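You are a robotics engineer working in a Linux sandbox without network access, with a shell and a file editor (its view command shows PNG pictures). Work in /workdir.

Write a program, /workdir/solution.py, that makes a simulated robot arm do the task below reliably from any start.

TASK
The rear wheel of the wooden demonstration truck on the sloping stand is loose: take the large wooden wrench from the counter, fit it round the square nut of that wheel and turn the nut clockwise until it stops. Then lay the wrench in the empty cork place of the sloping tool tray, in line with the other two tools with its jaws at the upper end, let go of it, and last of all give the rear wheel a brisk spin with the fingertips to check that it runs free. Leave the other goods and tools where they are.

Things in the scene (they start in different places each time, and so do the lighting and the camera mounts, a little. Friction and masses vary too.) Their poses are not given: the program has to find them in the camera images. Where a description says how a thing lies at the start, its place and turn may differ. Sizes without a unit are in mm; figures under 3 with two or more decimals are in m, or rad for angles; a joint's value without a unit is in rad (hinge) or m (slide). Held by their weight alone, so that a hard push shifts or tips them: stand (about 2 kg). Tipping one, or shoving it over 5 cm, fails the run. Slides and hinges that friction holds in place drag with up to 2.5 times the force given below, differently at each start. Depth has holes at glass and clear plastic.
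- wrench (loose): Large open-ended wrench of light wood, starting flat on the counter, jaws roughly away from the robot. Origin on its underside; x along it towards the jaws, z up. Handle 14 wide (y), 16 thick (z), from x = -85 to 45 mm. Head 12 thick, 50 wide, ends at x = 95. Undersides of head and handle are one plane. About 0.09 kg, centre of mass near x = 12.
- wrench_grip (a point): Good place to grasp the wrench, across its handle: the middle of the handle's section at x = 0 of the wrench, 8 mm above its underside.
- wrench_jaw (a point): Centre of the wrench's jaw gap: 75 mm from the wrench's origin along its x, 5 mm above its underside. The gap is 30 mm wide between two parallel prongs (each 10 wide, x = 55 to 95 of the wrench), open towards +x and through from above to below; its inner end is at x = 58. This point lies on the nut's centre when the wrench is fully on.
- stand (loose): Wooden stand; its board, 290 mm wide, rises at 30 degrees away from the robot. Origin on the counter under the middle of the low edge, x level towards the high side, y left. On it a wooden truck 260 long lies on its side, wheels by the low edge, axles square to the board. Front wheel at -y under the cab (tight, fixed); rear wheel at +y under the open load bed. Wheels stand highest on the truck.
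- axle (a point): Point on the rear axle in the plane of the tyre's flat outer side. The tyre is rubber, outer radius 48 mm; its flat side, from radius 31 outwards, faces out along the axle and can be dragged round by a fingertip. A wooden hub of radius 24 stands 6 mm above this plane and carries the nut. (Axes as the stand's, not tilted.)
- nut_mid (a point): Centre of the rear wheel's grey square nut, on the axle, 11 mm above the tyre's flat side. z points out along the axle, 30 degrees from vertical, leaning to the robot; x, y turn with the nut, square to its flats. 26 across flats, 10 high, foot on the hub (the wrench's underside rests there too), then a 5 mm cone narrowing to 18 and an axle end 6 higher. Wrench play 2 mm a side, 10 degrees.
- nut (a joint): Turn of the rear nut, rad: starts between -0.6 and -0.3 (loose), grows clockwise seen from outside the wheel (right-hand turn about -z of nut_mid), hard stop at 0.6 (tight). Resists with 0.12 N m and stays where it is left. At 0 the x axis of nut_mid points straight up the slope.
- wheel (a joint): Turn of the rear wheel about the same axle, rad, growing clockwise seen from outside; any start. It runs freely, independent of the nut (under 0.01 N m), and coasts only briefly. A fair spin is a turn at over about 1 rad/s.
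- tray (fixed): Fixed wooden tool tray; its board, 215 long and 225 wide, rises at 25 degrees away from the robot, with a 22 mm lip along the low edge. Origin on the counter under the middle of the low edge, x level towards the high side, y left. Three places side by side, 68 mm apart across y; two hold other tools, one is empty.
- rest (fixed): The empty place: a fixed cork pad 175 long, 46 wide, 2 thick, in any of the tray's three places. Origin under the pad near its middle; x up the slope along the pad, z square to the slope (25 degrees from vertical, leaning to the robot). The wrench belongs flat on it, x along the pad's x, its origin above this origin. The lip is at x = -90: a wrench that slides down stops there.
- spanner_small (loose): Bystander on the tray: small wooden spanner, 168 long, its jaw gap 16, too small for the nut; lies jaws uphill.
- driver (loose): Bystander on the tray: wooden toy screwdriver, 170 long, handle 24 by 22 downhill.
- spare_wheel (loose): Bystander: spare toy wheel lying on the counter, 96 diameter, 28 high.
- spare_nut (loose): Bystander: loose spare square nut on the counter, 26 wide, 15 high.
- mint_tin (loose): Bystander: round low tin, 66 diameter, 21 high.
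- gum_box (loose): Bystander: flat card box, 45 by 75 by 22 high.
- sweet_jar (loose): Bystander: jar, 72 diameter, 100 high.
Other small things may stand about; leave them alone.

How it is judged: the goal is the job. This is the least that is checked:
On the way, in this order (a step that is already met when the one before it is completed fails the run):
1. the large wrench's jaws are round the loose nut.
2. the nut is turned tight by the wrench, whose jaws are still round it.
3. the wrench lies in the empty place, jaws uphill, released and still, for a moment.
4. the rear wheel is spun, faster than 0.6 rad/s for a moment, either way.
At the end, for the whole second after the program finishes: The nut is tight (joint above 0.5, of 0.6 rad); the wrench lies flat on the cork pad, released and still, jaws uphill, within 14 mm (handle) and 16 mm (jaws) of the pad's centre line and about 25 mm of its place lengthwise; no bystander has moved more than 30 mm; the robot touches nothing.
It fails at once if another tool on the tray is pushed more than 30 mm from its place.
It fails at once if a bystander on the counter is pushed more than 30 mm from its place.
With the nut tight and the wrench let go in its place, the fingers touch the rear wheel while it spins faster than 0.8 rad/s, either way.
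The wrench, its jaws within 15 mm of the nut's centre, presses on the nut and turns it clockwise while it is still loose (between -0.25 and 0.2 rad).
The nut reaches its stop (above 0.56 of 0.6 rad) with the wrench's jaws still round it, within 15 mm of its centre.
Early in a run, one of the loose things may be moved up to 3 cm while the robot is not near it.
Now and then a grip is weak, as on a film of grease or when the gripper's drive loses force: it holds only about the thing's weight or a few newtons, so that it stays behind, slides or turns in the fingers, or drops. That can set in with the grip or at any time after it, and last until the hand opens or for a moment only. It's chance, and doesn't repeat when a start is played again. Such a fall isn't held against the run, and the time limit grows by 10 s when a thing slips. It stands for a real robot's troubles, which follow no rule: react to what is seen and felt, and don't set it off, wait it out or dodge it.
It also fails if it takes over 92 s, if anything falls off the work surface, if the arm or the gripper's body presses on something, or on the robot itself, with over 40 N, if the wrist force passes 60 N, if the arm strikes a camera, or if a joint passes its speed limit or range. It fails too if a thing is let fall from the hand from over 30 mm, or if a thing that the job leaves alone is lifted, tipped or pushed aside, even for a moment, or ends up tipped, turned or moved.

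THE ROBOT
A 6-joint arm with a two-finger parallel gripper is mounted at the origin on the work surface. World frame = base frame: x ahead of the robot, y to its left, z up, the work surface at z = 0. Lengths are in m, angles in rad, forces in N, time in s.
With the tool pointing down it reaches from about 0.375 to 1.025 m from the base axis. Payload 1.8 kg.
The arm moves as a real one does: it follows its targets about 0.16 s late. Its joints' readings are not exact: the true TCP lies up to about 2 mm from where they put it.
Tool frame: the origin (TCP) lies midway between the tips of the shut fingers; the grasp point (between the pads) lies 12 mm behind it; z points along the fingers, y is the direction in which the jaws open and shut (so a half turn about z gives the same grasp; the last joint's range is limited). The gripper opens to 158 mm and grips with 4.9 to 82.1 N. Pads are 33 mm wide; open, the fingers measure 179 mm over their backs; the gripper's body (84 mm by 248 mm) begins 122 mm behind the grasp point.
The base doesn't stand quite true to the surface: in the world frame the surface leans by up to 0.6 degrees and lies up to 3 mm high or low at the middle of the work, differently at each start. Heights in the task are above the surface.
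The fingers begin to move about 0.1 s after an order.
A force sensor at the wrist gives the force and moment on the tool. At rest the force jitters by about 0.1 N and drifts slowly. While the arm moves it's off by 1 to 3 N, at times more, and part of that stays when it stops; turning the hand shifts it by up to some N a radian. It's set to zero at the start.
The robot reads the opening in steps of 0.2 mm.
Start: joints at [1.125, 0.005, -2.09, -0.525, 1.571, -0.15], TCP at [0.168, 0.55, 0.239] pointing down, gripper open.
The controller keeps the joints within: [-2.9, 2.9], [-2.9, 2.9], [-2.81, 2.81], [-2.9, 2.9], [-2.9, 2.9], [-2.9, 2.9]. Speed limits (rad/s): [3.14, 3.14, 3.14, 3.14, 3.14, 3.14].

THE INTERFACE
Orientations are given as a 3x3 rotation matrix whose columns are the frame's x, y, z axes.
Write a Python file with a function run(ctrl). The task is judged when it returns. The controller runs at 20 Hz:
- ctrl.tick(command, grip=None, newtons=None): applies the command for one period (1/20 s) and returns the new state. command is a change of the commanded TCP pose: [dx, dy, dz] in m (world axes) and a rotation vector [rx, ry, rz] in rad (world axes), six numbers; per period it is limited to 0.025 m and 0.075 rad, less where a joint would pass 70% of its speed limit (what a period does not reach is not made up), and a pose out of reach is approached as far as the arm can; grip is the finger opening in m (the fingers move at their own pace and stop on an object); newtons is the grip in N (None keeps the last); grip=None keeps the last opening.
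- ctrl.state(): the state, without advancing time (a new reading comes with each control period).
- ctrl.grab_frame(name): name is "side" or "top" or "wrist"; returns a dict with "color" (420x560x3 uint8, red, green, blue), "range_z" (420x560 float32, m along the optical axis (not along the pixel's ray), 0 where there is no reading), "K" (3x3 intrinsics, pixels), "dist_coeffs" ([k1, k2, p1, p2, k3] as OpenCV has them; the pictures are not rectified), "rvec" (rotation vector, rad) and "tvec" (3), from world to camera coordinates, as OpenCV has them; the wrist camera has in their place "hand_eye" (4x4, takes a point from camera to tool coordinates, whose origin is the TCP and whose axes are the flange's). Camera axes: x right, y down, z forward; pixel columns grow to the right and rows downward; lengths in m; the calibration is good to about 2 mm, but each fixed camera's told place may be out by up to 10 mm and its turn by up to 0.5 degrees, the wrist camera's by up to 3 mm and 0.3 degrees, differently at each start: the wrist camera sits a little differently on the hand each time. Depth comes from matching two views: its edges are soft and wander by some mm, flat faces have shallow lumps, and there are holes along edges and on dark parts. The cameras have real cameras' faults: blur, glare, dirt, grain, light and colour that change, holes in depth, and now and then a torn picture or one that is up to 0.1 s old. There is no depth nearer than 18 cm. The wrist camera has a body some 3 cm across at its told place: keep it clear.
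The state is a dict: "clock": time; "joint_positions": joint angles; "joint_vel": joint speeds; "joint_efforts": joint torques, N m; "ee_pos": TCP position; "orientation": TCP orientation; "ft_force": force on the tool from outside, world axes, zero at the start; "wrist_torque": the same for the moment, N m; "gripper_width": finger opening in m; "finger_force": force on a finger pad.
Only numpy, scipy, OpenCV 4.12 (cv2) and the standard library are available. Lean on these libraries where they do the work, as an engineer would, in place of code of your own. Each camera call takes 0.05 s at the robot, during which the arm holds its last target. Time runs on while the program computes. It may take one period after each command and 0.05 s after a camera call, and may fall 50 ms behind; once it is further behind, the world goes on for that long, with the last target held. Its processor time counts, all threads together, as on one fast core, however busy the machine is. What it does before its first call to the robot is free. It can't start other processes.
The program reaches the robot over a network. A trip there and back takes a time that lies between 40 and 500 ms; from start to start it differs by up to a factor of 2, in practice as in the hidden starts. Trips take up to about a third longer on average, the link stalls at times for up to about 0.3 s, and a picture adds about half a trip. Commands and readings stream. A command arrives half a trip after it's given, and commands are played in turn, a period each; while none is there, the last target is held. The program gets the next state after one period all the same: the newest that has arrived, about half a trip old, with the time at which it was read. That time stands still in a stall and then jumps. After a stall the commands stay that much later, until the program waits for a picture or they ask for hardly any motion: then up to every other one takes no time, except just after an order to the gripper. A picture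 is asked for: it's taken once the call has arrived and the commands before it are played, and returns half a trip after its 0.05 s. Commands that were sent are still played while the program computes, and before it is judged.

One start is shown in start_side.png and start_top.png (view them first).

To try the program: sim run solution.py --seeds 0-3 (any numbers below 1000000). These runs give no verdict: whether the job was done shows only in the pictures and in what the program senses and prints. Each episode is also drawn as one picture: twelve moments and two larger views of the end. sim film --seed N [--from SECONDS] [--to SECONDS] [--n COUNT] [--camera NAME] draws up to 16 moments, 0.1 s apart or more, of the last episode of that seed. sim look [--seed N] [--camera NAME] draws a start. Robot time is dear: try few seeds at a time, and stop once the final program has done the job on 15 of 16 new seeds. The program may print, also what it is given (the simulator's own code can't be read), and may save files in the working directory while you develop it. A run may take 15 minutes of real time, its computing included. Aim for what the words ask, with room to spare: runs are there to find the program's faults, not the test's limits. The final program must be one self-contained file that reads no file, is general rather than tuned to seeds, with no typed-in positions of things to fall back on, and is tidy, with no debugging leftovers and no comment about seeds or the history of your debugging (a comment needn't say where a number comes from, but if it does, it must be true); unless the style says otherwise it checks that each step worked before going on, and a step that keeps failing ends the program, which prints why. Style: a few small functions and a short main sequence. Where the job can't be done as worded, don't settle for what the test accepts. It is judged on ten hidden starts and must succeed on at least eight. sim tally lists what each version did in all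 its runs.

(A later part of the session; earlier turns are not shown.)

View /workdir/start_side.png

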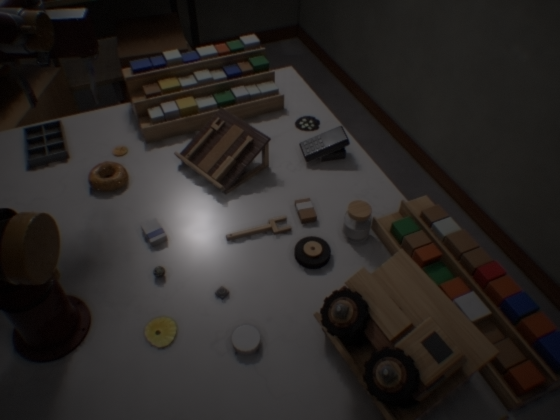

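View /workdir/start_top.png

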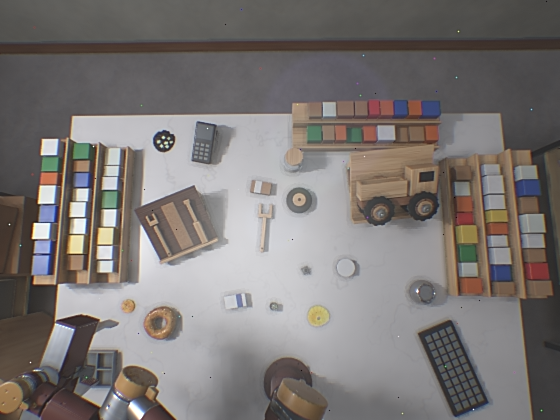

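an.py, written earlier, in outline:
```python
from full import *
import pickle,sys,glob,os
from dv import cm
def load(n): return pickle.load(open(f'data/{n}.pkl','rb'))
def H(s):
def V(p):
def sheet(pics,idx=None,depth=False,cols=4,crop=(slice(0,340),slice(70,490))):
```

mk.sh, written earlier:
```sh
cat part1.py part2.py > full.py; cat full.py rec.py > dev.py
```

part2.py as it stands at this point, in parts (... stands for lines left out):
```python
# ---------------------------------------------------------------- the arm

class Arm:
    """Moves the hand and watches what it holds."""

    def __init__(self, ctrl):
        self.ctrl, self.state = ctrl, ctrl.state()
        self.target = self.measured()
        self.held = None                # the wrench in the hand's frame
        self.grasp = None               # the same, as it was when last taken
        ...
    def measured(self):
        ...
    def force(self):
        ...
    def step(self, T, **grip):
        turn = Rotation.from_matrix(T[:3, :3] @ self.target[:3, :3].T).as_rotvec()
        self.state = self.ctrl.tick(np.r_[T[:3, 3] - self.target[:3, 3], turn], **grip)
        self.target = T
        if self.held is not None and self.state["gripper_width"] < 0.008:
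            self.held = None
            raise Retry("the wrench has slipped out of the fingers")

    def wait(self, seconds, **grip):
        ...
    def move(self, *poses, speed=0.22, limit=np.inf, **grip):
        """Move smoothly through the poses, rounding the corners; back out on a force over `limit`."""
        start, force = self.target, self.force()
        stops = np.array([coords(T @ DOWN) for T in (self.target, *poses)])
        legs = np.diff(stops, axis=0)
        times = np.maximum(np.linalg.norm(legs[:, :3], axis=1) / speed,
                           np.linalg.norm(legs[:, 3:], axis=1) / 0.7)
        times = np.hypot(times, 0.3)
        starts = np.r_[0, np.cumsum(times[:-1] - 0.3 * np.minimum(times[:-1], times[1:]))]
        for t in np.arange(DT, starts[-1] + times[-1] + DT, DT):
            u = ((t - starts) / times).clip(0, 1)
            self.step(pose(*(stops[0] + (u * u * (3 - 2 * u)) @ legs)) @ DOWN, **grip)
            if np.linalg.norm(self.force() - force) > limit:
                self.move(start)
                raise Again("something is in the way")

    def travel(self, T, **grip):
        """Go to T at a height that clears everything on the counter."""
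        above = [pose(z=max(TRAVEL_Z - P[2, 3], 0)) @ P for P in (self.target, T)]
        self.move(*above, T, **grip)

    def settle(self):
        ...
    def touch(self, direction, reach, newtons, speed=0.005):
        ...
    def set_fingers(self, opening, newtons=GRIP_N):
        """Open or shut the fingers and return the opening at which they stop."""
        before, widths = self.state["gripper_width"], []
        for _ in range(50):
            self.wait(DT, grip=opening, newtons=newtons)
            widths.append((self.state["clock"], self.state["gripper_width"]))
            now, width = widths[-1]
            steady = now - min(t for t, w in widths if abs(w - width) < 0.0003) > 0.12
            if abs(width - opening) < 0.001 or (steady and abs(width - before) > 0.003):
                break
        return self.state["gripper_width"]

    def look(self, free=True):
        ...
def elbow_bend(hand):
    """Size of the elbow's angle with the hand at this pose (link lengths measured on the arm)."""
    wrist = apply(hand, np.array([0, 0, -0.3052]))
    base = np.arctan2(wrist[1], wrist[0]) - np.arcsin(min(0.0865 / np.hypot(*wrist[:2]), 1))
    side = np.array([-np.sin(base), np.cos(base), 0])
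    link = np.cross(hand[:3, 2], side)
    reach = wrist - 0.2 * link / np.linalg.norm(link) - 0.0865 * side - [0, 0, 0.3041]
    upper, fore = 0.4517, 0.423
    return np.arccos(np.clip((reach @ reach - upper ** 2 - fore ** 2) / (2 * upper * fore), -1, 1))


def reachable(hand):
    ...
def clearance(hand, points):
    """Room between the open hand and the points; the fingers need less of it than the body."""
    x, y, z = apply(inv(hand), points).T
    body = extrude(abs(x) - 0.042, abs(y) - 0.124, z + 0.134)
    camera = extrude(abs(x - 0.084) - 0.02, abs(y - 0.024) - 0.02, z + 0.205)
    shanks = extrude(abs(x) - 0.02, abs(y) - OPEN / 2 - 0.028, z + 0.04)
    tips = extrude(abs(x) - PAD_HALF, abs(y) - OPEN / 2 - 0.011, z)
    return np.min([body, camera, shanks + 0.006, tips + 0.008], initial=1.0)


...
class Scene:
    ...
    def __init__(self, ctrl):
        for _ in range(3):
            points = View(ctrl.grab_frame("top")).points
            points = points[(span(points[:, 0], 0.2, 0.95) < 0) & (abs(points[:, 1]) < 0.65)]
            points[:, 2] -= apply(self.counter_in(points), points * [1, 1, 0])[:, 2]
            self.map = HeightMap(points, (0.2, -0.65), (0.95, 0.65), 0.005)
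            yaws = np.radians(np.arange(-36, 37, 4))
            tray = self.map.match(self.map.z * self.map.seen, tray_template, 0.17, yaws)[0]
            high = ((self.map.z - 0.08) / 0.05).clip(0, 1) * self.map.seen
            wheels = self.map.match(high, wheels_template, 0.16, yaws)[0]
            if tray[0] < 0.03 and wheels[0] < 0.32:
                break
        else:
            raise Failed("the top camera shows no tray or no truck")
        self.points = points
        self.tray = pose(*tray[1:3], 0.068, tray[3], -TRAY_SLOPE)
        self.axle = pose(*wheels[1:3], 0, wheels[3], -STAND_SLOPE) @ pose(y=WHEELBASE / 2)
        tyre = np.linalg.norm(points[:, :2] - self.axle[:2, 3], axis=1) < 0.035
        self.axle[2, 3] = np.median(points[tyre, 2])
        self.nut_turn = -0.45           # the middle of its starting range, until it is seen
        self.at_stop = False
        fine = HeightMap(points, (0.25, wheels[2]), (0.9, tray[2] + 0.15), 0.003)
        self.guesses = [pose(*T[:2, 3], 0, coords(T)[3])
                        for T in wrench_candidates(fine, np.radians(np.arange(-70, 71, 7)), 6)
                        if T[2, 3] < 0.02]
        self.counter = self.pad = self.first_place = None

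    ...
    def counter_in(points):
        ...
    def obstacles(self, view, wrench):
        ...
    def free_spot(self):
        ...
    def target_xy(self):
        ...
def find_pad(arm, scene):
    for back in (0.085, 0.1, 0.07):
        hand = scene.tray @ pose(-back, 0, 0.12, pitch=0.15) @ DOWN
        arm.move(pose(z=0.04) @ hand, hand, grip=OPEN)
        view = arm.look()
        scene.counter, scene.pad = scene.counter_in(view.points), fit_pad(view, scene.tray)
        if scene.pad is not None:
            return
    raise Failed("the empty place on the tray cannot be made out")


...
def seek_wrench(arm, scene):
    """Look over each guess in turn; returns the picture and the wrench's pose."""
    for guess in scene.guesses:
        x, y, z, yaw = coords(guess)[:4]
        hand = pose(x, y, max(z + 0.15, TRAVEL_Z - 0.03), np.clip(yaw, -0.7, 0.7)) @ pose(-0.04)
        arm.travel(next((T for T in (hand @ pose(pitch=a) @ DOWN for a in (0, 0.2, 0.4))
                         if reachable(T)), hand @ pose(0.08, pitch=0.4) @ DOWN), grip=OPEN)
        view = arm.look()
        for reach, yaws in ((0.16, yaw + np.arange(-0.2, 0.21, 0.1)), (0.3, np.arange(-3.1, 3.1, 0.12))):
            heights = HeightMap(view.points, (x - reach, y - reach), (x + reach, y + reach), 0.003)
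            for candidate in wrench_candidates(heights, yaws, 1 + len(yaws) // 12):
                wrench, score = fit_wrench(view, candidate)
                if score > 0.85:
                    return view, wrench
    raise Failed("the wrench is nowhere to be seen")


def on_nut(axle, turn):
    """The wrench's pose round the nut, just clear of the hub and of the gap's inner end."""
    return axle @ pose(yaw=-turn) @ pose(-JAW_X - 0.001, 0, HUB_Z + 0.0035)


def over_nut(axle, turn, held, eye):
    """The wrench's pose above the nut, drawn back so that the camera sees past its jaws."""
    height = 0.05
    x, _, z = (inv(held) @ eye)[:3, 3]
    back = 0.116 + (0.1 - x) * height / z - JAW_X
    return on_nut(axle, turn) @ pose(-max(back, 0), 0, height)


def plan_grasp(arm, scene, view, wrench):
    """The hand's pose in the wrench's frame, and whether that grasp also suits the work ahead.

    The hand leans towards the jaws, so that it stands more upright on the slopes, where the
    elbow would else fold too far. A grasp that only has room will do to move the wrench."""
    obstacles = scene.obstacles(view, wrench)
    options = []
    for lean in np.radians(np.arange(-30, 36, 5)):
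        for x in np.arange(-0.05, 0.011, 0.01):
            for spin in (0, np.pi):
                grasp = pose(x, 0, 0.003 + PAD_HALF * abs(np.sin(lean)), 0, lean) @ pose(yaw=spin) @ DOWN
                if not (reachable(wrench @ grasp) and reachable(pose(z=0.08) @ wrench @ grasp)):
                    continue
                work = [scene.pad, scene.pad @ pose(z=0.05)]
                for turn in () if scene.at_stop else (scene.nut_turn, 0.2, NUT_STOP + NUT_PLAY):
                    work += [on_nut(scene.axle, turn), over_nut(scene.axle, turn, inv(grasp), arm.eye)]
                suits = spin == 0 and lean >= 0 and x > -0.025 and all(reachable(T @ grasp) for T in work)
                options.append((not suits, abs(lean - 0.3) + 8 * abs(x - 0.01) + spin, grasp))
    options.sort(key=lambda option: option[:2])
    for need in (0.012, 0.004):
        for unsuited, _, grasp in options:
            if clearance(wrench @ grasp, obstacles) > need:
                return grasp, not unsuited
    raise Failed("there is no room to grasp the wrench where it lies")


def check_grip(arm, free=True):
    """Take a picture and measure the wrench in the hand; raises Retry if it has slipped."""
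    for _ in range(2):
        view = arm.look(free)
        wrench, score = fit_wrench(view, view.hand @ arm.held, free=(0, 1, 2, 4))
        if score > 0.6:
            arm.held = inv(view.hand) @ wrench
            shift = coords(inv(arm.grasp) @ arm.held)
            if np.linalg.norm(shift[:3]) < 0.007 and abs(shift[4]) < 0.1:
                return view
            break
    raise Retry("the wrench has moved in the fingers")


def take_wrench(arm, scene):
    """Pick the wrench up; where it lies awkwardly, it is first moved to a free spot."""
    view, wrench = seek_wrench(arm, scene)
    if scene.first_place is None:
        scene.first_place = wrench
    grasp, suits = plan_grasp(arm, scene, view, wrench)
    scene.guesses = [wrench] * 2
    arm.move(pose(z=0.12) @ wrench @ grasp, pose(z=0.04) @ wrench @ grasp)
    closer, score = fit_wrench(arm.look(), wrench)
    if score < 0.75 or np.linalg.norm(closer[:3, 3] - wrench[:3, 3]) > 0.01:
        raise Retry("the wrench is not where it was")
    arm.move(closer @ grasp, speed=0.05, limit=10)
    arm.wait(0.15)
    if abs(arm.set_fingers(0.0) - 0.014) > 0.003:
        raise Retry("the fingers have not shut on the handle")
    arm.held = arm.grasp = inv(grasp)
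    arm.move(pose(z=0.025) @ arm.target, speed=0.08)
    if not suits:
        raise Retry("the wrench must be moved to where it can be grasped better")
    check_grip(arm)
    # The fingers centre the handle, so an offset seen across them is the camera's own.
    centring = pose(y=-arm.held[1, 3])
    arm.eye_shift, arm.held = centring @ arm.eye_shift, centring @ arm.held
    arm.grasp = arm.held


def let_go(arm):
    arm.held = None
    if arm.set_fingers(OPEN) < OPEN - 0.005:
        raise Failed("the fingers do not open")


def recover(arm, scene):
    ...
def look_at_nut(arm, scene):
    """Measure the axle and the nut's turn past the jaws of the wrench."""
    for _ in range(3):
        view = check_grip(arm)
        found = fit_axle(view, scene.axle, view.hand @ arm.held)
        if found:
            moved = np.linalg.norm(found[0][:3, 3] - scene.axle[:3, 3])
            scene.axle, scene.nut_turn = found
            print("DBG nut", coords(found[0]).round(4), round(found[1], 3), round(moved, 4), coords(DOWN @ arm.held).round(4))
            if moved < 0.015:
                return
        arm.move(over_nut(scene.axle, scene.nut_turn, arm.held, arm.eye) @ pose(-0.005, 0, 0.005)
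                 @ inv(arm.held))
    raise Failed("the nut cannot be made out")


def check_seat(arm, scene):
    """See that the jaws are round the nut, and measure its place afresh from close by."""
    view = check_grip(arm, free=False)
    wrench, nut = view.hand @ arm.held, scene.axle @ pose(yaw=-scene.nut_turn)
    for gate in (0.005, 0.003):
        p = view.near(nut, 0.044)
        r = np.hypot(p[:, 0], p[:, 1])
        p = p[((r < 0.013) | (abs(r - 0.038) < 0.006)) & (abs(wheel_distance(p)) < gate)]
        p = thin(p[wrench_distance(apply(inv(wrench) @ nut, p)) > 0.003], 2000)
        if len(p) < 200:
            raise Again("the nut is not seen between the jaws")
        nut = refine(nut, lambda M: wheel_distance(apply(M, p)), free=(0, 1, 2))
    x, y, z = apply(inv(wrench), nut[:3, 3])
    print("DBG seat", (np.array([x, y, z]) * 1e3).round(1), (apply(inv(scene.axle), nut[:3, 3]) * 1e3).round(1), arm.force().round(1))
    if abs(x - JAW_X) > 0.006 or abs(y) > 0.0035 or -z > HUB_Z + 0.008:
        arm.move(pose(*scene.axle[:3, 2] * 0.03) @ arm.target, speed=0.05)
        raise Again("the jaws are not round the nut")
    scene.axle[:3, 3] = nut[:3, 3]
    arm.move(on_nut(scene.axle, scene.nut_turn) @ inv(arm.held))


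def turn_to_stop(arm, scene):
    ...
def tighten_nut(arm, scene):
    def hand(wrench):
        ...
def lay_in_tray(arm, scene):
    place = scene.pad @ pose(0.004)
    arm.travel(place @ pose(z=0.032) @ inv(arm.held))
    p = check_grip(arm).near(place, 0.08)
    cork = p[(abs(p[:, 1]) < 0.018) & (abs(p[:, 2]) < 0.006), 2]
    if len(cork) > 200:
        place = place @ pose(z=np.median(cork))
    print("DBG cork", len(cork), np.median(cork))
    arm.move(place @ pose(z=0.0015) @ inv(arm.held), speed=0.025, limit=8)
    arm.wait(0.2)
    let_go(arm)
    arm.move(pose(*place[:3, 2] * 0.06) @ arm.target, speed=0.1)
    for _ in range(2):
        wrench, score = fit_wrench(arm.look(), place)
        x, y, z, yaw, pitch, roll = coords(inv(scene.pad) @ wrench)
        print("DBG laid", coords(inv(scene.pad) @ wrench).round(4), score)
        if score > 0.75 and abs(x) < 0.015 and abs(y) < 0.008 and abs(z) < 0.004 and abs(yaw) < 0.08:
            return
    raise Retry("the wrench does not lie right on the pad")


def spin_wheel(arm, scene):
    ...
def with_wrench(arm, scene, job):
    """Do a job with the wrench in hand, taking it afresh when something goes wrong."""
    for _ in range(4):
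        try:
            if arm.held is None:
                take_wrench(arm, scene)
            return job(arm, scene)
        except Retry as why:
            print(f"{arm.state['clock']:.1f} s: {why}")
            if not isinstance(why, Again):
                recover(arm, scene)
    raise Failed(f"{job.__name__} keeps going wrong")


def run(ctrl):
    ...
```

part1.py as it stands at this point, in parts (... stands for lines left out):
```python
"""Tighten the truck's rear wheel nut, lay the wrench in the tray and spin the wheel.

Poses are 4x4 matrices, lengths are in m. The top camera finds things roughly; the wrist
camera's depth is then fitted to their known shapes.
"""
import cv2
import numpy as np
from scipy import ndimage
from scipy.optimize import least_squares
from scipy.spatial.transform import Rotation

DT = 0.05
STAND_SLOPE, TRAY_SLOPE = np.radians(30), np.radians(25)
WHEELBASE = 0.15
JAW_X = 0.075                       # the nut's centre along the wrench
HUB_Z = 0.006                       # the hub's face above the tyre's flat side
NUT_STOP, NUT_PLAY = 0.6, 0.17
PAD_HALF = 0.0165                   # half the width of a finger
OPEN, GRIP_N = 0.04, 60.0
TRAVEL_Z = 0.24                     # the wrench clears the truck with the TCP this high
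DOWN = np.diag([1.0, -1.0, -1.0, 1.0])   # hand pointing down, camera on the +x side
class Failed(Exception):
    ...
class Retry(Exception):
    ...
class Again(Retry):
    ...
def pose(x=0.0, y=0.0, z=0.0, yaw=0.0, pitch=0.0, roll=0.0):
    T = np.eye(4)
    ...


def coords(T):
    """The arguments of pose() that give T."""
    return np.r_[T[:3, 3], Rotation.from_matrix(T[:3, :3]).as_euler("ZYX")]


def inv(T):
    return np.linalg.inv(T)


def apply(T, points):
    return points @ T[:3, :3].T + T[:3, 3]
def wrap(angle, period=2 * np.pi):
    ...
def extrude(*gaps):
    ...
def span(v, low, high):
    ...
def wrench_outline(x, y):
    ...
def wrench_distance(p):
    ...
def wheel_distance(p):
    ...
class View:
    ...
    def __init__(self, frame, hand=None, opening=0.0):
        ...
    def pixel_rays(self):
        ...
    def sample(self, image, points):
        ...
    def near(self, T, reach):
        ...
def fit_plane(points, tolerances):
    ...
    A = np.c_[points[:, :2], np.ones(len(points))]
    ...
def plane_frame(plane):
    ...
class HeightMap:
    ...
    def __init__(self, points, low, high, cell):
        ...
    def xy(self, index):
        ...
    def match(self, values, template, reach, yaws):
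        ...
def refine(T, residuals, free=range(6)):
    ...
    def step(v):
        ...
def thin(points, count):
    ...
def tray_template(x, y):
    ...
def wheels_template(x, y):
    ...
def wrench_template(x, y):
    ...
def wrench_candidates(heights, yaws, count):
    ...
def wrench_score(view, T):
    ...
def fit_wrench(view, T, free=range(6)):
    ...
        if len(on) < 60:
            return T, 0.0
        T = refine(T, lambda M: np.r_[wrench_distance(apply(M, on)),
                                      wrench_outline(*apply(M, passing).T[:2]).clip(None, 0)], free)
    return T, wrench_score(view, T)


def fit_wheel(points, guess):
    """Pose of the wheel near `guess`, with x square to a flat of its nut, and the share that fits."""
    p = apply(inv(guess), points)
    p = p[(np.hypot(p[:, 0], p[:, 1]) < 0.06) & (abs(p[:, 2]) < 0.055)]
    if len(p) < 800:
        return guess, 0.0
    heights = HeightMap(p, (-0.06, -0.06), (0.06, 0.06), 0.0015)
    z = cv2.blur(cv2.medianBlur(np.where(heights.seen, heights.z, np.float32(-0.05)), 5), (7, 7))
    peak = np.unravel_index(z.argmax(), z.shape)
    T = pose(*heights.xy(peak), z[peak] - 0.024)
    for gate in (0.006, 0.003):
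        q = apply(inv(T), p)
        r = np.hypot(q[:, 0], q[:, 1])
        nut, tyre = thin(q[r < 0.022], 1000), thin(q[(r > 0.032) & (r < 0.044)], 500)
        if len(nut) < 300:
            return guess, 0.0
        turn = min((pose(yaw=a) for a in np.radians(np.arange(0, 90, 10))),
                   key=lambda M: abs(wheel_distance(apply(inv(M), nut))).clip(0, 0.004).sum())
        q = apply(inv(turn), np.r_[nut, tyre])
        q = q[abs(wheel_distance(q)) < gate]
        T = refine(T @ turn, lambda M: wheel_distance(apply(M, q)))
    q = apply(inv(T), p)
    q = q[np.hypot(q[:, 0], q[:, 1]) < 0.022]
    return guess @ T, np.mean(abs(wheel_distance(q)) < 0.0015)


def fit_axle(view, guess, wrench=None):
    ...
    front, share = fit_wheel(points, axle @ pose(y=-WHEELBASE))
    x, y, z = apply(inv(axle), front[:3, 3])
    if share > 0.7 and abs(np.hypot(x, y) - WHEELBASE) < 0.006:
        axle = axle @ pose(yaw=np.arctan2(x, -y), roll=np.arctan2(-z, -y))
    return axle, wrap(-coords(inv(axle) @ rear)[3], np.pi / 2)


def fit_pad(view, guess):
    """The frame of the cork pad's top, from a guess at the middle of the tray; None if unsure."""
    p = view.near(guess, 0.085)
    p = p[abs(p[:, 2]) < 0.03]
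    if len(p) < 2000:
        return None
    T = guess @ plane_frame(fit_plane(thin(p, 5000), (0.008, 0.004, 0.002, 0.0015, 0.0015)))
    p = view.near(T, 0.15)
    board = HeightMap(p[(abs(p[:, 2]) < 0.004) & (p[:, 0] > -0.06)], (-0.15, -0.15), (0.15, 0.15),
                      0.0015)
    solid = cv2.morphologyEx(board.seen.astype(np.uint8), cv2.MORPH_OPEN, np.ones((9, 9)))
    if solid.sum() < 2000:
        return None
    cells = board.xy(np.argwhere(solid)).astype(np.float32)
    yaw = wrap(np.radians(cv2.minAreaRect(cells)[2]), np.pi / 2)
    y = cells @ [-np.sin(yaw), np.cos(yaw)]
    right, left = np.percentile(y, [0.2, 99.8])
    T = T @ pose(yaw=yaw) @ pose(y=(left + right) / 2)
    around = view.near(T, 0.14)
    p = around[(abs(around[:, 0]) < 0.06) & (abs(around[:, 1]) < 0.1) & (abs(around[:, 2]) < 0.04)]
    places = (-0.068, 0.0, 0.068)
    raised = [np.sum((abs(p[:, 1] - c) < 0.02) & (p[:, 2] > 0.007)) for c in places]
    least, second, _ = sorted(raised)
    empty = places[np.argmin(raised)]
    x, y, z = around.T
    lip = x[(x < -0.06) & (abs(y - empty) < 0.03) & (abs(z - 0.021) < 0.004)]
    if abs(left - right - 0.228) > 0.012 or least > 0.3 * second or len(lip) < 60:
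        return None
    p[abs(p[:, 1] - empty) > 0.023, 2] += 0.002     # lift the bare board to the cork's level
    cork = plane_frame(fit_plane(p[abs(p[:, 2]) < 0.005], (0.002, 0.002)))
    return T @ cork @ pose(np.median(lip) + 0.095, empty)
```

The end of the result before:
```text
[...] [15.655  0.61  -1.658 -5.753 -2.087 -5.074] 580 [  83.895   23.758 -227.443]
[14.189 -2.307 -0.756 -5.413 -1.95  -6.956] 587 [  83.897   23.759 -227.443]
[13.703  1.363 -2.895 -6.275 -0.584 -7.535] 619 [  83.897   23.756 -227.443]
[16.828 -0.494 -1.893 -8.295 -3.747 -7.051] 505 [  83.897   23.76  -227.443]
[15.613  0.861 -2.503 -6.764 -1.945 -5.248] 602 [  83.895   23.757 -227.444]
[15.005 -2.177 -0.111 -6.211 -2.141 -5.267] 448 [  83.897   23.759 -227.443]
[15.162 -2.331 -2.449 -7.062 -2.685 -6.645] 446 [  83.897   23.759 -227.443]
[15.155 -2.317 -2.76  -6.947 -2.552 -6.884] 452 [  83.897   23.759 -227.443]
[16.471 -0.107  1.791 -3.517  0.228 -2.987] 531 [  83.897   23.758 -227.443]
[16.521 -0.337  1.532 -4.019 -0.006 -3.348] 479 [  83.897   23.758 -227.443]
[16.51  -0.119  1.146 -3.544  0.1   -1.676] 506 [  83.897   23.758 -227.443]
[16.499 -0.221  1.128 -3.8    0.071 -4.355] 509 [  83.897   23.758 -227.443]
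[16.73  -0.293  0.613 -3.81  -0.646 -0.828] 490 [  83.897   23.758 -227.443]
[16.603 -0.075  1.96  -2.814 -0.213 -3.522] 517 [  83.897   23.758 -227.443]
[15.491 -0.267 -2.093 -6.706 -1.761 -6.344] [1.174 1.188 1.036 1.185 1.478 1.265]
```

```bash
cd /workdir; cat > part2.py <<'E'
# ---------------------------------------------------------------- the arm

class Arm:
    """Moves the hand and watches what it holds."""

    def __init__(self, ctrl):
        self.ctrl, self.state = ctrl, ctrl.state()
        self.target = self.measured()
        self.held = None                # the wrench in the hand's frame, as last seen
        self.taken = None               # the same, as it was when picked up
        self.eye = None                 # the wrist camera in the hand's frame
        self.eye_shift = np.eye(4)      # correction to that camera's told place

    def measured(self):
        T = pose(*self.state["ee_pos"])
        T[:3, :3] = self.state["orientation"]
        return T

    def force(self):
        return np.array(self.state["ft_force"])

    def torque_about(self, frame):
        """Moment on the hand about the frame's z axis."""
        sensor = apply(self.measured(), np.array([0, 0, -0.25])) - frame[:3, 3]
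        return (self.state["wrist_torque"] + np.cross(sensor, self.force())) @ frame[:3, 2]

    def hand(self, wrench):
        """The hand's pose that puts the held wrench at the given pose."""
        return wrench @ inv(self.held)

    def step(self, T, **grip):
        turn = Rotation.from_matrix(T[:3, :3] @ self.target[:3, :3].T).as_rotvec()
        self.state = self.ctrl.tick(np.r_[T[:3, 3] - self.target[:3, 3], turn], **grip)
        self.target = T
        if self.held is not None and self.state["gripper_width"] < 0.008:
            self.held = None
            raise Retry("the wrench has slipped out of the fingers")

    def wait(self, seconds, **grip):
        for _ in range(round(seconds / DT)):
            self.step(self.target, **grip)

    def move(self, *poses, speed=0.22, limit=np.inf, **grip):
        """Move smoothly through the poses, rounding corners; back out on a force over `limit`."""
        start, force = self.target, self.force()
        stops = np.array([coords(T @ DOWN) for T in (start, *poses)])
        legs = np.diff(stops, axis=0)
        times = np.hypot(0.3, np.maximum(np.linalg.norm(legs[:, :3], axis=1) / speed,
                                         np.linalg.norm(legs[:, 3:], axis=1) / 0.7))
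        starts = np.r_[0, np.cumsum(times[:-1] - 0.3 * np.minimum(times[:-1], times[1:]))]
        for t in np.arange(DT, starts[-1] + times[-1] + DT, DT):
            u = ((t - starts) / times).clip(0, 1)
            self.step(pose(*(stops[0] + (u * u * (3 - 2 * u)) @ legs)) @ DOWN, **grip)
            if np.linalg.norm(self.force() - force) > limit:
                self.move(start)
                raise Again("something is in the way")

    def travel(self, T, **grip):
        """Go to T at a height that clears everything on the counter."""
        above = [pose(z=max(TRAVEL_Z - P[2, 3], 0)) @ P for P in (self.target, T)]
        self.move(*above, T, **grip)

    def touch(self, direction, reach):
        """Creep along `direction`; the hand's pose on meeting something, or None."""
        self.wait(0.8)
        before, start = self.force(), self.target
        for depth in np.arange(0, reach + 0.003, 0.004 * DT):
            self.step(pose(*direction * min(depth, reach)) @ start)
            if (before - self.force()) @ direction > 1.8:
                return self.measured()
        return None

    def set_fingers(self, opening):
        """Open or shut the fingers and return the opening at which they stop."""
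        before, widths = self.state["gripper_width"], []
        for _ in range(50):
            self.wait(DT, grip=opening, newtons=GRIP_N)
            now, width = self.state["clock"], self.state["gripper_width"]
            widths.append((now, width))
            steady = now - min(t for t, w in widths if abs(w - width) < 0.0003) > 0.12
            if abs(width - opening) < 0.001 or (steady and abs(width - before) > 0.003):
                break
        return self.state["gripper_width"]

    def look(self, free=True):
        """A wrist picture at rest. If the arm is free but off its target, the target is reset."""
        for pause in (0.7, 0.3, 0.3):
            self.wait(pause)
            frame = dict(self.ctrl.grab_frame("wrist"))
            self.state = self.ctrl.state()
            if np.abs(self.state["joint_vel"]).max() < 0.02:
                break
        self.eye = frame["hand_eye"] = self.eye_shift @ frame["hand_eye"]
        if free and np.linalg.norm(self.state["ee_pos"] - self.target[:3, 3]) > 0.002:
            self.target = self.measured()
        return View(frame, self.measured(), self.state["gripper_width"])


def elbow_bend(hand):
    """Size of the elbow's angle with the hand at this pose (link lengths measured on the arm)."""
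    wrist = apply(hand, np.array([0, 0, -0.3052]))
    base = np.arctan2(wrist[1], wrist[0]) - np.arcsin(min(0.0865 / np.hypot(*wrist[:2]), 1))
    side = np.array([-np.sin(base), np.cos(base), 0])
    link = np.cross(hand[:3, 2], side)
    reach = wrist - 0.2 * link / np.linalg.norm(link) - 0.0865 * side - [0, 0, 0.3041]
    upper, fore = 0.4517, 0.423
    return np.arccos(np.clip((reach @ reach - upper ** 2 - fore ** 2) / (2 * upper * fore), -1, 1))


def reachable(hand):
    yaw_off = np.arctan2(hand[1, 0], hand[0, 0]) - np.arctan2(hand[1, 3], hand[0, 3])
    return hand[2, 2] < -0.65 and abs(yaw_off) < 2.4 and 0.4 < elbow_bend(hand) < 2.78


def clearance(hand, points):
    """Room between the open hand and the points; the fingers need less of it than the body."""
    x, y, z = apply(inv(hand), points).T
    body = extrude(abs(x) - 0.042, abs(y) - 0.124, z + 0.134)
    camera = extrude(abs(x - 0.084) - 0.02, abs(y - 0.024) - 0.02, z + 0.205)
    shanks = extrude(abs(x) - 0.02, abs(y) - OPEN / 2 - 0.028, z + 0.04)
    tips = extrude(abs(x) - PAD_HALF, abs(y) - OPEN / 2 - 0.011, z)
    return np.min([body, camera, shanks + 0.006, tips + 0.008], initial=1.0)


# ---------------------------------------------------------------- the scene

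def fit_counter(points):
    low = thin(points[abs(points[:, 2]) < 0.025], 8000)
    return plane_frame(fit_plane(low, (0.012, 0.008, 0.005, 0.004)))


class Scene:
    """What is known of the things on the counter, starting from the top camera's picture."""

    def __init__(self, ctrl):
        for _ in range(3):
            points = View(ctrl.grab_frame("top")).points
            points = points[(span(points[:, 0], 0.2, 0.95) < 0) & (abs(points[:, 1]) < 0.65)]
            points[:, 2] -= apply(fit_counter(points), points * [1, 1, 0])[:, 2]
            self.map = HeightMap(points, (0.2, -0.65), (0.95, 0.65), 0.005)
            yaws = np.radians(np.arange(-36, 37, 4))
            tray = self.map.match(self.map.z * self.map.seen, tray_template, 0.17, yaws)[0]
            high = ((self.map.z - 0.08) / 0.05).clip(0, 1) * self.map.seen
            wheels = self.map.match(high, wheels_template, 0.16, yaws)[0]
            if tray[0] < 0.03 and wheels[0] < 0.32:
                break
        else:
            raise Failed("the top camera shows no tray or no truck")
        self.tall = points[points[:, 2] > 0.04][::2]
        self.tray = pose(*tray[1:3], 0.068, tray[3], -TRAY_SLOPE)
        self.axle = pose(*wheels[1:3], 0, wheels[3], -STAND_SLOPE) @ pose(y=WHEELBASE / 2)
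        wheel = np.linalg.norm(points[:, :2] - self.axle[:2, 3], axis=1) < 0.035
        self.axle[2, 3] = np.median(points[wheel, 2])
        self.nut_turn = -0.45           # the middle of its starting range, until it is seen
        self.stop_felt = self.tight = False
        fine = HeightMap(points, (0.25, wheels[2]), (0.9, tray[2] + 0.15), 0.003)
        shapes = wrench_candidates(fine, np.radians(np.arange(-70, 71, 7)), 6)
        self.guesses = [flat(T) for T in shapes if T[2, 3] < 0.02]      # where to seek the wrench
        self.counter = self.pad = self.first_place = None

    def obstacles(self, view, wrench):
        """Points round the wrench to keep the hand off; the top camera's fill the view's gaps."""
        points = np.r_[view.points, self.tall[view.sample(view.depth, self.tall)[0] == 0]]
        points = points[np.linalg.norm(points[:, :2] - wrench[:2, 3], axis=1) < 0.27]
        p = apply(inv(wrench), points)
        above = p[:, 2] > 0.007
        points = points[above][wrench_distance(p[above]) > 0.006]
        cells = np.round(points / 0.005).astype(np.int64) @ [1, 1 << 16, 1 << 32]
        _, first, count = np.unique(cells, return_index=True, return_counts=True)
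        return points[first[(count > 2) | (points[first, 2] > 0.06)]]

    def free_spot(self):
        """A pose for the wrench on bare counter, away from tall things and near where it lay."""
        x, y = self.map.xy(np.indices(self.map.z.shape).transpose(1, 2, 0)).transpose(2, 0, 1)
        u, v, _ = apply(inv(self.first_place), np.dstack([x, y, 0 * x])).transpose(2, 0, 1)
        z, cell = cv2.medianBlur(self.map.z, 3), self.map.cell
        used = ((z > 0.009) | ~self.map.seen) & (wrench_outline(u, v) > 0.025)
        bare = ndimage.minimum_filter1d(ndimage.distance_transform_edt(~used) * cell, 37, axis=0)
        room = ndimage.minimum_filter1d(ndimage.distance_transform_edt(z < 0.08) * cell, 25,
                                        axis=0, origin=-12)
        worth = np.minimum(bare - 0.06, (room - 0.16) / 3).clip(None, 0) - 0.02 * np.hypot(u, v)
        worth[span(np.hypot(x, y), 0.42, 0.75) > 0] = -1
        best = np.unravel_index(worth.argmax(), worth.shape)
        return self.counter @ pose(x[best], y[best])


def find_pad(arm, scene):
    for back in (0.085, 0.1, 0.07):
        hand = scene.tray @ pose(-back, 0, 0.12, pitch=0.15) @ DOWN
        arm.move(pose(z=0.04) @ hand, hand, grip=OPEN)
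        view = arm.look()
        scene.counter, scene.pad = fit_counter(view.points), fit_pad(view, scene.tray)
        if scene.pad is not None:
            return
    raise Failed("the empty place on the tray cannot be made out")


# ---------------------------------------------------------------- taking the wrench

def seek_wrench(arm, scene):
    """Look down on each guess in turn; returns the picture and the wrench's pose."""
    for guess in scene.guesses:
        x, y, _, yaw = coords(guess)[:4]
        hands = [pose(x, y, TRAVEL_Z, np.clip(yaw, -0.7, 0.7)) @ pose(ahead, pitch=lean) @ DOWN
                 for ahead, lean in ((-0.04, 0), (0.02, 0.2), (0.08, 0.4), (0.15, 0.6))]
        if not any(map(reachable, hands)):
            continue
        arm.travel(next(filter(reachable, hands)), grip=OPEN)
        view = arm.look()
        for reach, yaws, count in ((0.16, yaw + np.arange(-0.2, 0.21, 0.1), 1),
                                   (0.3, np.arange(-3.1, 3.1, 0.12), 6)):
            heights = HeightMap(view.points, (x - reach, y - reach), (x + reach, y + reach), 0.003)
            for candidate in wrench_candidates(heights, yaws, count):
                wrench, score = fit_wrench(view, candidate)
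                if score > 0.85:
                    return view, wrench
    raise Failed("the wrench is nowhere to be seen")


def on_nut(axle, turn):
    """The wrench's pose round the nut, just clear of the hub and of the gap's inner end."""
    return axle @ pose(yaw=-turn) @ pose(-JAW_X - 0.001, 0, HUB_Z + 0.003)


def over_nut(axle, turn, held, eye):
    """The wrench's pose above the nut, drawn back so that the camera sees past its jaws."""
    height = 0.05
    x, _, z = (inv(held) @ eye)[:3, 3]
    back = 0.116 + (0.1 - x) * height / z - JAW_X
    return on_nut(axle, turn) @ pose(-max(back, 0), 0, height)


def suits_work(arm, scene, grasp):
    """Whether the arm can reach the nut and the tray with this grasp."""
    work = [scene.pad, scene.pad @ pose(z=0.05)]
    for turn in () if scene.tight else (scene.nut_turn, 0.2, NUT_STOP + NUT_PLAY):
        work += [on_nut(scene.axle, turn), over_nut(scene.axle, turn, inv(grasp), arm.eye)]
    return all(reachable(T @ grasp) for T in work)


def plan_grasp(arm, scene, view, wrench):
    """The hand's pose in the wrench's frame, and whether that grasp suits the work ahead.

    The hand leans towards the jaws, so that it stands more upright on the slopes, where the
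    elbow would else fold too far. A grasp that merely has room will do to move the wrench."""
    obstacles = scene.obstacles(view, wrench)
    options = sorted(product(np.radians(np.arange(-30, 36, 5)), np.arange(0.01, -0.06, -0.01),
                             (0, np.pi)), key=lambda o: abs(o[0] - 0.27) + 8 * (0.01 - o[1]) + o[2])
    for for_work, room in ((True, 0.012), (True, 0.004), (False, 0.012), (False, 0.003)):
        for lean, x, spin in options:
            if for_work and (spin or lean < 0 or x < -0.025):
                continue
            grasp = pose(x, 0, 0.004 + PAD_HALF * abs(np.sin(lean)), 0, lean) @ pose(yaw=spin) @ DOWN
            hand = wrench @ grasp
            if (reachable(hand) and reachable(pose(z=0.1) @ hand)
                    and clearance(hand, obstacles) > room
                    and (not for_work or suits_work(arm, scene, grasp))):
                print("DBG grasp", round(np.degrees(lean)), round(x, 3), spin, for_work, round(clearance(hand, obstacles), 3), coords(wrench).round(3))
                return grasp, for_work
    raise Failed("there is no room to grasp the wrench where it lies")


def check_grip(arm, free=True):
    """Take a picture and measure the wrench in the hand; raises Retry if it has slipped."""
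    for _ in range(2):
        view = arm.look(free)
        wrench, score = fit_held(view, arm.held)
        if score > 0.6:
            arm.held = inv(view.hand) @ wrench
            shift = coords(inv(arm.taken) @ arm.held)
            if np.linalg.norm(shift[:3]) < 0.006 and abs(shift[4]) < 0.08:
                return view
            print("DBG shift", shift.round(3), score)
            raise Retry("the wrench has moved in the fingers")
    arm.held = arm.held @ pose(z=-0.01)     # as far as it can have sunk and still be held
    raise Retry("the wrench is not seen where it was in the fingers")


def take_wrench(arm, scene):
    """Pick the wrench up; where it lies awkwardly, it is first moved to a free spot."""
    view, wrench = seek_wrench(arm, scene)
    if scene.first_place is None:
        scene.first_place = wrench
    scene.guesses = [flat(wrench)] * 2
    grasp, for_work = plan_grasp(arm, scene, view, wrench)
    hover = pose(z=0.035) @ wrench @ grasp
    arm.move(pose(z=max(TRAVEL_Z - 0.05 - hover[2, 3], 0.04)) @ hover, hover)
    closer, score = fit_wrench(arm.look(), wrench)
    if score < 0.75 or np.linalg.norm(closer[:3, 3] - wrench[:3, 3]) > 0.01:
        raise Again("the wrench is not where it was")
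    arm.move(closer @ grasp, speed=0.04, limit=10)
    arm.wait(0.3)
    width = arm.set_fingers(0.0)
    arm.taken = inv(grasp)
    if abs(width - 0.014) > 0.003:
        raise Retry("the fingers have not shut on the handle")
    arm.held = arm.taken
    arm.move(pose(z=0.02) @ arm.target, speed=0.06)
    if not for_work:
        raise Retry("the wrench must be moved to where it can be grasped better")
    check_grip(arm)
    # The fingers centre the handle, so an offset seen across them is the camera's own.
    centring = pose(y=-arm.held[1, 3])
    arm.eye_shift = centring @ arm.eye_shift
    arm.held = arm.taken = centring @ arm.held


def let_go(arm):
    arm.held = None
    if arm.set_fingers(OPEN) < OPEN - 0.005:
        raise Failed("the fingers do not open")


def set_down(arm, scene):
    """Lay the wrench on a free spot of the counter, levelled as far as the hand can lean."""
    spot = scene.free_spot()
    slipped = coords(inv(arm.taken) @ arm.held)[4]
    hand = arm.hand(spot @ pose(pitch=slipped - np.clip(slipped, -0.4, 0.4)))
    arm.travel(pose(z=0.04 - lowest(hand, arm.held, spot)) @ hand)
    wrench, score = fit_held(arm.look(), arm.held)
    if score > 0.6:
        arm.held = inv(arm.measured()) @ wrench
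    arm.move(pose(z=0.003 - lowest(hand, arm.held, spot)) @ hand, speed=0.04)
    arm.wait(0.3)
    let_go(arm)
    scene.guesses = [flat(spot)] * 2


def lowest(hand, held, ground):
    """Height over the ground of the lowest point of the wrench or the fingertips."""
    ends = apply(held, np.array([[-0.085, 0, 0], [0.095, 0, 0]]))
    tips = [[-PAD_HALF, 0, 0.002], [PAD_HALF, 0, 0.002]]
    return apply(inv(ground) @ hand, np.r_[ends, tips])[:, 2].min()


def recover(arm, scene):
    """Set the wrench down if it is still held; else note where to look for it."""
    if arm.held is not None:
        try:
            return set_down(arm, scene)
        except Retry as why:
            print(why)
    lost = flat(arm.measured() @ arm.taken)
    let_go(arm)
    scene.guesses = [pose(dx, dy) @ lost for dx, dy in ((0, 0), (-0.1, 0.1), (-0.1, -0.12), (0.1, 0))]


# ---------------------------------------------------------------- the job

def look_at_nut(arm, scene):
    """From above the nut, measure the axle and the nut's turn past the jaws of the wrench."""
    for _ in range(4):
        view = check_grip(arm)
        found = fit_axle(view, scene.axle, view.hand @ arm.held)
        if found:
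            moved = np.linalg.norm(found[0][:3, 3] - scene.axle[:3, 3])
            scene.axle, scene.nut_turn = found
            print("DBG nut", coords(found[0]).round(4), round(found[1], 3), round(moved, 4), coords(DOWN @ arm.held).round(4))
            if moved < 0.018:
                return
        above = over_nut(scene.axle, scene.nut_turn, arm.held, arm.eye)
        arm.move(arm.hand(above if found else above @ pose(-0.02, 0, 0.03)))
    raise Failed("the nut cannot be made out")


def fit_on_nut(arm, scene):
    """Lower the jaws over the nut, see that they are round it and centre them."""
    seat = on_nut(scene.axle, scene.nut_turn)
    arm.move(arm.hand(seat @ pose(z=0.035)), arm.hand(seat @ pose(z=0.02)), speed=0.1)
    arm.move(arm.hand(seat), speed=0.02, limit=8)
    view = check_grip(arm, free=False)
    wrench = view.hand @ arm.held
    centre = fit_nut_in_jaws(view, scene.axle @ pose(yaw=-scene.nut_turn), wrench)
    x, y, z = (np.inf,) * 3 if centre is None else apply(inv(wrench), centre)
    print("DBG seat", (np.array([x, y, z]) * 1e3).round(1), (apply(inv(scene.axle), centre) * 1e3).round(1), arm.force().round(1))
    if abs(x - JAW_X) > 0.006 or abs(y) > 0.0035 or -z > HUB_Z + 0.007:
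        raise Again("the jaws are not round the nut")
    scene.axle[:3, 3] = centre
    arm.move(arm.hand(on_nut(scene.axle, scene.nut_turn)))


def turn_to_stop(arm, scene):
    """Turn clockwise until the torque rises above the nut's drag, then unload and lift off."""
    angle, drag, stop = scene.nut_turn, [], NUT_STOP + NUT_PLAY
    scene.stop_felt = False
    while angle < stop + 0.2 and not scene.stop_felt:
        angle += DT * np.clip(2 * (stop - angle), 0.06, 0.35)
        arm.step(arm.hand(on_nut(scene.axle, angle)))
        torque = arm.torque_about(scene.axle)
        if scene.nut_turn + 0.45 < angle < stop:
            drag.append(torque)
        scene.stop_felt = angle > stop + 0.03 and bool(drag) and torque > np.median(drag[-15:]) + 0.16
    print("DBG axle", scene.axle.tolist())
    print("DBG stop", round(angle, 3), scene.stop_felt)
    arm.wait(0.3)
    scene.nut_turn = NUT_STOP
    for back in np.arange(angle, NUT_STOP + 0.07, -0.2 * DT):
        arm.step(arm.hand(on_nut(scene.axle, back)))
    arm.move(pose(*scene.axle[:3, 2] * 0.025) @ arm.target, speed=0.04)


def tighten_nut(arm, scene):
    arm.travel(arm.hand(over_nut(scene.axle, scene.nut_turn, arm.held, arm.eye)))
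    for turns in range(4):
        look_at_nut(arm, scene)
        scene.tight = scene.nut_turn > NUT_STOP - (0.09 if scene.stop_felt else 0.025)
        if scene.tight:
            return
        if turns == 2:
            raise Retry("the nut does not reach its stop")
        fit_on_nut(arm, scene)
        turn_to_stop(arm, scene)
        arm.move(arm.hand(over_nut(scene.axle, NUT_STOP, arm.held, arm.eye)))


def lay_in_tray(arm, scene):
    arm.travel(arm.hand(scene.pad @ pose(z=0.032)))
    p = check_grip(arm).near(scene.pad, 0.08)
    cork = p[(abs(p[:, 1]) < 0.018) & (abs(p[:, 2]) < 0.006), 2]
    place = scene.pad @ pose(0.001, 0, np.median(cork) if len(cork) > 200 else 0.002)
    arm.move(arm.hand(place @ pose(z=0.0015)), speed=0.025, limit=8)
    arm.wait(0.3)
    let_go(arm)
    arm.move(pose(*place[:3, 2] * 0.06) @ arm.target, speed=0.1)
    for _ in range(2):
        wrench, score = fit_wrench(arm.look(), place @ pose(-0.003))
        x, y, z, yaw, pitch, _ = abs(coords(inv(place) @ wrench))
        print("DBG laid", coords(inv(place) @ wrench).round(4), score)
        if score > 0.75 and x < 0.015 and y < 0.008 and z < 0.004 and max(yaw, pitch) < 0.06:
            return
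    raise Retry("the wrench does not lie right on the pad")


def flick(arm, scene):
    """Press the shut fingertips lightly on the tyre's side, drag it and lift off at speed."""
    along, normal = scene.axle[:3, 0], scene.axle[:3, 2]
    arm.move(pose(*normal * 0.007) @ by_tyre(scene.axle), speed=0.05)
    contact = arm.touch(-normal, 0.013)
    if contact is None:
        return
    print("DBG touch", apply(inv(by_tyre(scene.axle) @ np.eye(4)), contact[:3, 3]).round(4), ((contact[:3, 3] - by_tyre(scene.axle)[:3, 3]) @ normal).round(4), arm.state["clock"])
    for ahead, up in ((2, -1), (6, -1.5), (13, -2), (21, -2.3), (29, -2.5), (37, -1), (44, 6), (48, 15)):
        arm.step(pose(*(along * ahead + normal * up) * 0.001) @ contact)


def by_tyre(axle):
    """The hand's pose, nearly upright, with the fingertips' front edge on the tyre's left side."""
    return axle @ pose(-0.017, 0.041, pitch=np.radians(25)) @ pose(-PAD_HALF) @ DOWN


def spin_wheel(arm, scene):
    above = scene.axle @ pose(z=0.05) @ inv(scene.axle) @ by_tyre(scene.axle)
    arm.travel(above, grip=0.0, newtons=20)
    before = None
    for _ in range(5):
        view = arm.look()
        found = fit_axle(view, scene.axle)
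        if found is None:
            continue
        scene.axle = found[0]
        marks = wheel_marks(view, scene.axle)
        print("DBG wheel", coords(found[0]).round(4), round(found[1], 3), None if before is None else turn_between(before, marks))
        if before is not None and abs(turn_between(before, marks)) > 0.35:
            return
        before = marks
        flick(arm, scene)
        arm.move(above)
    raise Failed("the rear wheel does not spin")


def with_wrench(arm, scene, job):
    """Do a job with the wrench in hand, taking it afresh when something goes wrong."""
    for _ in range(5):
        try:
            if arm.held is None:
                take_wrench(arm, scene)
            return job(arm, scene)
        except Retry as why:
            print(why)
            if not isinstance(why, Again):
                recover(arm, scene)
    raise Failed(f"{job.__name__} keeps going wrong")


def run(ctrl):
    arm = Arm(ctrl)
    try:
        scene = Scene(ctrl)
        find_pad(arm, scene)
        with_wrench(arm, scene, tighten_nut)
        with_wrench(arm, scene, lay_in_tray)
        spin_wheel(arm, scene)
        print("done: the nut is tight, the wrench is in the tray and the wheel runs free")
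    except Failed as why:
        print("stopped:", why)
E
python3 - <<'E'
s=open('part1.py').read()
def rep(a,b):
    global s
    assert a in s,a
    s=s.replace(a,b)
rep('import cv2\n','from itertools import product\n\nimport cv2\n')
rep('def inv(T):','''def flat(T):
    """T's place and heading, down on the counter."""
    return pose(*T[:2, 3], 0, coords(T)[3])


def inv(T):''')
rep('def fit_wheel(','''def fit_held(view, held):
    """Fit the wrench between the fingers, where it can only slide and pitch."""
    free, expected = (0, 1, 2, 4), view.hand @ held
    wrench, score = fit_wrench(view, expected, free)
    if score > 0.6:
        return wrench, score
    p = view.near(expected, 0.13)
    p = thin(p[(abs(p[:, 1]) < 0.027) & (abs(p[:, 2]) < 0.11)], 1500)
    pivot = pose(inv(held)[0, 3], 0, 0.01)
    slips = [pivot @ pose(pitch=pitch) @ pose(x, 0, z) @ inv(pivot) for pitch, x, z in
             product(np.arange(-1.2, 1.21, 0.08), np.arange(-0.04, 0.021, 0.01), (0, -0.006))]
    slips.sort(key=lambda T: -np.sum(abs(wrench_distance(apply(inv(T), p))) < 0.003))
    return max((fit_wrench(view, expected @ T, free) for T in slips[:3]), key=lambda fit: fit[1])


def fit_wheel(''')
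rep('def fit_pad(','''def fit_nut_in_jaws(view, nut, wrench):
    """The axle's place from the cone and the tyre, with the wrench round the nut; None if unseen."""
    for gate in (0.005, 0.003):
        p = view.near(nut, 0.044)
        r = np.hypot(p[:, 0], p[:, 1])
        p = p[((r < 0.013) | (abs(r - 0.038) < 0.006)) & (abs(wheel_distance(p)) < gate)]
        p = thin(p[wrench_distance(apply(inv(wrench) @ nut, p)) > 0.003], 2000)
        if len(p) < 200:
            return None
        nut = refine(nut, lambda M: wheel_distance(apply(M, p)), free=(0, 1, 2))
    return nut[:3, 3]


def wheel_marks(view, axle):
    """Brightness, degree by degree, round the rim that carries the screws and round the hub."""
    grey, angles = view.color.mean(2).astype(np.float32), np.radians(np.arange(360))
    rings = [[view.sample(grey, apply(axle, np.c_[r * np.cos(angles), -r * np.sin(angles),
                                                  np.full(360, z)]))[0] for r in radii]
             for radii, z in (((0.026, 0.027, 0.028, 0.029), 0.001), ((0.02, 0.021, 0.022), HUB_Z))]
    marks = np.array([np.mean(ring, axis=0) for ring in rings])
    marks = (ndimage.gaussian_filter1d(marks, 2, mode="wrap")
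             - ndimage.gaussian_filter1d(marks, 12, mode="wrap"))
    return marks / (marks.std(1, keepdims=True) + 1e-6)


def turn_between(before, after):
    """The clockwise turn of the wheel that best maps one set of marks on the other."""
    likeness = np.fft.irfft(np.fft.rfft(after) * np.fft.rfft(before).conj()).sum(0)
    return wrap(np.radians(likeness.argmax()))


def fit_pad(''')
open('part1.py','w').write(s)
E
sh mk.sh; python3 -c "
from an import *
pics,log,out=load('r17557701')
A=pose(0.5239,-0.2944,0.1499,-0.1151,-0.5177);M=[]
for i in (5,7,10,11):
    v=V(pics[i]);a,t=fit_axle(v,A);M.append(wheel_marks(v,a));print(coords(a),t)
for a,b in((0,1),(1,2),(2,3)):
    l=np.fft.irfft(np.fft.rfft(M[b])*np.fft.rfft(M[a]).conj())/360;print(turn_between(M[a],M[b]),l.max(1),l.argmax(1),l[:,0])
"; sim run dev.py --seeds 1-3
```

```text
[ 0.529 -0.291  0.149 -0.129 -0.515  0.001] -0.4014716648527103
seed 1: ran (48.48 s, 1.08 s of it while the program computed)
  peaks (forces smoothed over 0.04 s; joint_speed as a share of its limit): {'wrist_N': 10.63, 'joint_speed': 0.37}
  printed:
    [5.9] DBG grasp 25 0.01 0 True 0.006 [ 0.508  0.142 -0.001  0.171  0.01   0.005]
    [14.9] DBG nut [ 0.4321 -0.1227  0.1508  0.1274 -0.5122  0.0051] -0.396 0.0164 [-0.0046  0.0003 -0.0139 -0.     -0.4346  0.    ]
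    [17.6] DBG seat [76.2  1.3 -8.2] [-0.2  0.7  0.8] [-1.4 -0.3 -0.9]
    [23.7] DBG axle [[0.8646088111980675, -0.12956025964418785, -0.485454161295992, 0.4314637282262039], [0.11076388405567222, 0.9915614833780785, -0.06735864213273669, -0.1220312406724613], [0.49008465145071206, 0.004468087062168674, 0.8716633929507646, 0.15139420325032155], [0.0, 0.0, 0.0, 1.0]]
    [23.7] DBG stop 0.868 True
    [27.2] DBG nut [ 0.4308 -0.1227  0.1508  0.1387 -0.5129  0.    ] 0.59 0.0011 [-0.0047  0.     -0.0138 -0.     -0.433  -0.    ]
    [34.8] DBG laid [-0.0076  0.0001 -0.      0.0021 -0.0001 -0.0035] 1.0
    [38.6] DBG wheel [ 0.4306 -0.1235  0.1506  0.1327 -0.5152  0.004 ] 0.593 None
    [42.5] DBG touch [0.0002 0.0002 0.0003] -0.0004 42.55
    [47.1] DBG wheel [ 0.4373 -0.1236  0.1507  0.1177 -0.5132  0.0041] 0.577 0.7504915783575616
    [47.1] done: the nut is tight, the wrench is in the tray and the wheel runs free
    r17826497 maxq [1.12 0.71 2.77 1.35 1.95 1.2 ]
seed 2: ran (50.19 s, 0.96 s of it while the program computed)
  peaks (forces smoothed over 0.04 s; joint_speed as a share of its limit): {'wrist_N': 9.15, 'joint_speed': 0.42}
  printed:
    [6.6] DBG grasp 15 0.01 0 True 0.034 [ 0.449  0.    -0.002 -0.61   0.     0.018]
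    [15.8] DBG nut [ 0.5452 -0.1819  0.148  -0.1359 -0.5281  0.0099] -0.587 0.0278 [-0.0072  0.0004 -0.0104  0.     -0.2621 -0.    ]
    [17.3] DBG nut [ 0.5454 -0.1822  0.1484 -0.1355 -0.5282  0.0109] -0.573 0.0005 [-0.0074  0.0004 -0.0101  0.     -0.2589  0.    ]
    [20.1] DBG seat [76.7  1.1 -8.8] [0.  0.5 0.1] [-0.5 -0.3 -0.8]
    [27.2] DBG axle [[0.8558103204157105, 0.12961970190741298, -0.5007868092785513, 0.5453817399217109], [-0.11664561637150805, 0.9915194270610749, 0.05729769578079431, -0.1816323101123508], [0.5039667604627013, 0.00937862665377399, 0.8636721285944216, 0.14853520901662276], [0.0, 0.0, 0.0, 1.0]]
    [27.2] DBG stop 0.895 True
    [31.0] DBG nut [ 0.545  -0.182   0.1478 -0.1272 -0.526  -0.    ] 0.645 0.0009 [-0.0076  0.0003 -0.0102  0.     -0.2601 -0.    ]
    [38.8] DBG laid [-0.0095 -0.0001 -0.0001  0.0041 -0.0025  0.0082] 1.0
    [42.6] DBG wheel [ 0.5448 -0.1833  0.148  -0.1433 -0.5257  0.0087] 0.589 None
    [46.8] DBG touch [0.0006 0.0001 0.001 ] -0.0012 46.8333
    [48.8] DBG wheel [ 0.5291 -0.1403  0.1179 -0.5693 -0.8857 -0.    ] -0.405 -1.012290966156712
    [48.8] done: the nut is tight, the wrench is in the tray and the wheel runs free
    r17828815 maxq [1.12 0.42 2.66 1.52 1.93 1.08]
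seed 3: ran (48.56 s, 1.0 s of it while the program computed)
  peaks (forces smoothed over 0.04 s; joint_speed as a share of its limit): {'wrist_N': 8.15, 'joint_speed': 0.34}
  printed:
    [6.8] DBG grasp 15 0.01 0 True 0.012 [ 0.546  0.084 -0.002  0.531 -0.01   0.011]
    [15.4] DBG nut [ 0.5519 -0.0934  0.1489  0.0181 -0.5324  0.0071] -0.473 0.0171 [-0.0074  0.0005 -0.01    0.     -0.2565  0.    ]
    [18.1] DBG seat [76.2 -0.4 -8.7] [ 0.4 -0.5  0.2] [ 0.1 -0.4 -0.9]
    [25.0] DBG axle [[0.8614315625162837, -0.021685320311566354, -0.5074104945542008, 0.5521516927835847], [0.015597904481958552, 0.9997463574045788, -0.01624580659887425, -0.09385826411161956], [0.5076340891592346, 0.0060801101356058275, 0.86155131233387, 0.14921403507636738], [0.0, 0.0, 0.0, 1.0]]
    [25.0] DBG stop 0.897 True
    [28.5] DBG nut [ 0.5506 -0.0947  0.1489  0.0374 -0.5308 -0.    ] 0.598 0.0018 [-0.0074  0.0004 -0.0103  0.     -0.2597  0.    ]
    [36.3] DBG laid [-0.0097 -0.0006 -0.0003  0.0009 -0.0034 -0.0002] 1.0
    [40.2] DBG wheel [ 0.5506 -0.0947  0.1483  0.0131 -0.5334  0.0066] 0.613 None
    [44.5] DBG touch [0.0008 0.0001 0.0012] -0.0014 44.4583
    [47.2] DBG wheel [ 0.5546 -0.0961  0.1487  0.0057 -0.5373  0.0079] 0.588 0.959931088596881
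    [47.2] done: the nut is tight, the wrench is in the tray and the wheel runs free
    r17827135 maxq [1.12 0.48 2.7  1.51 1.93 0.93]
seed 1 drawn, picture: /workdir/pics/film_19_1.png
seed 2 drawn, picture: /workdir/pics/film_19_2.png
seed 3 drawn, picture: /workdir/pics/film_19_3.png
3 run
Traceback (most recent call last):
  File "<string>", line 6, in <module>
    v=V(pics[i]);a,t=fit_axle(v,A);M.append(wheel_marks(v,a));print(coords(a),t)
                 ^^^
TypeError: cannot unpack non-iterable NoneType object
```

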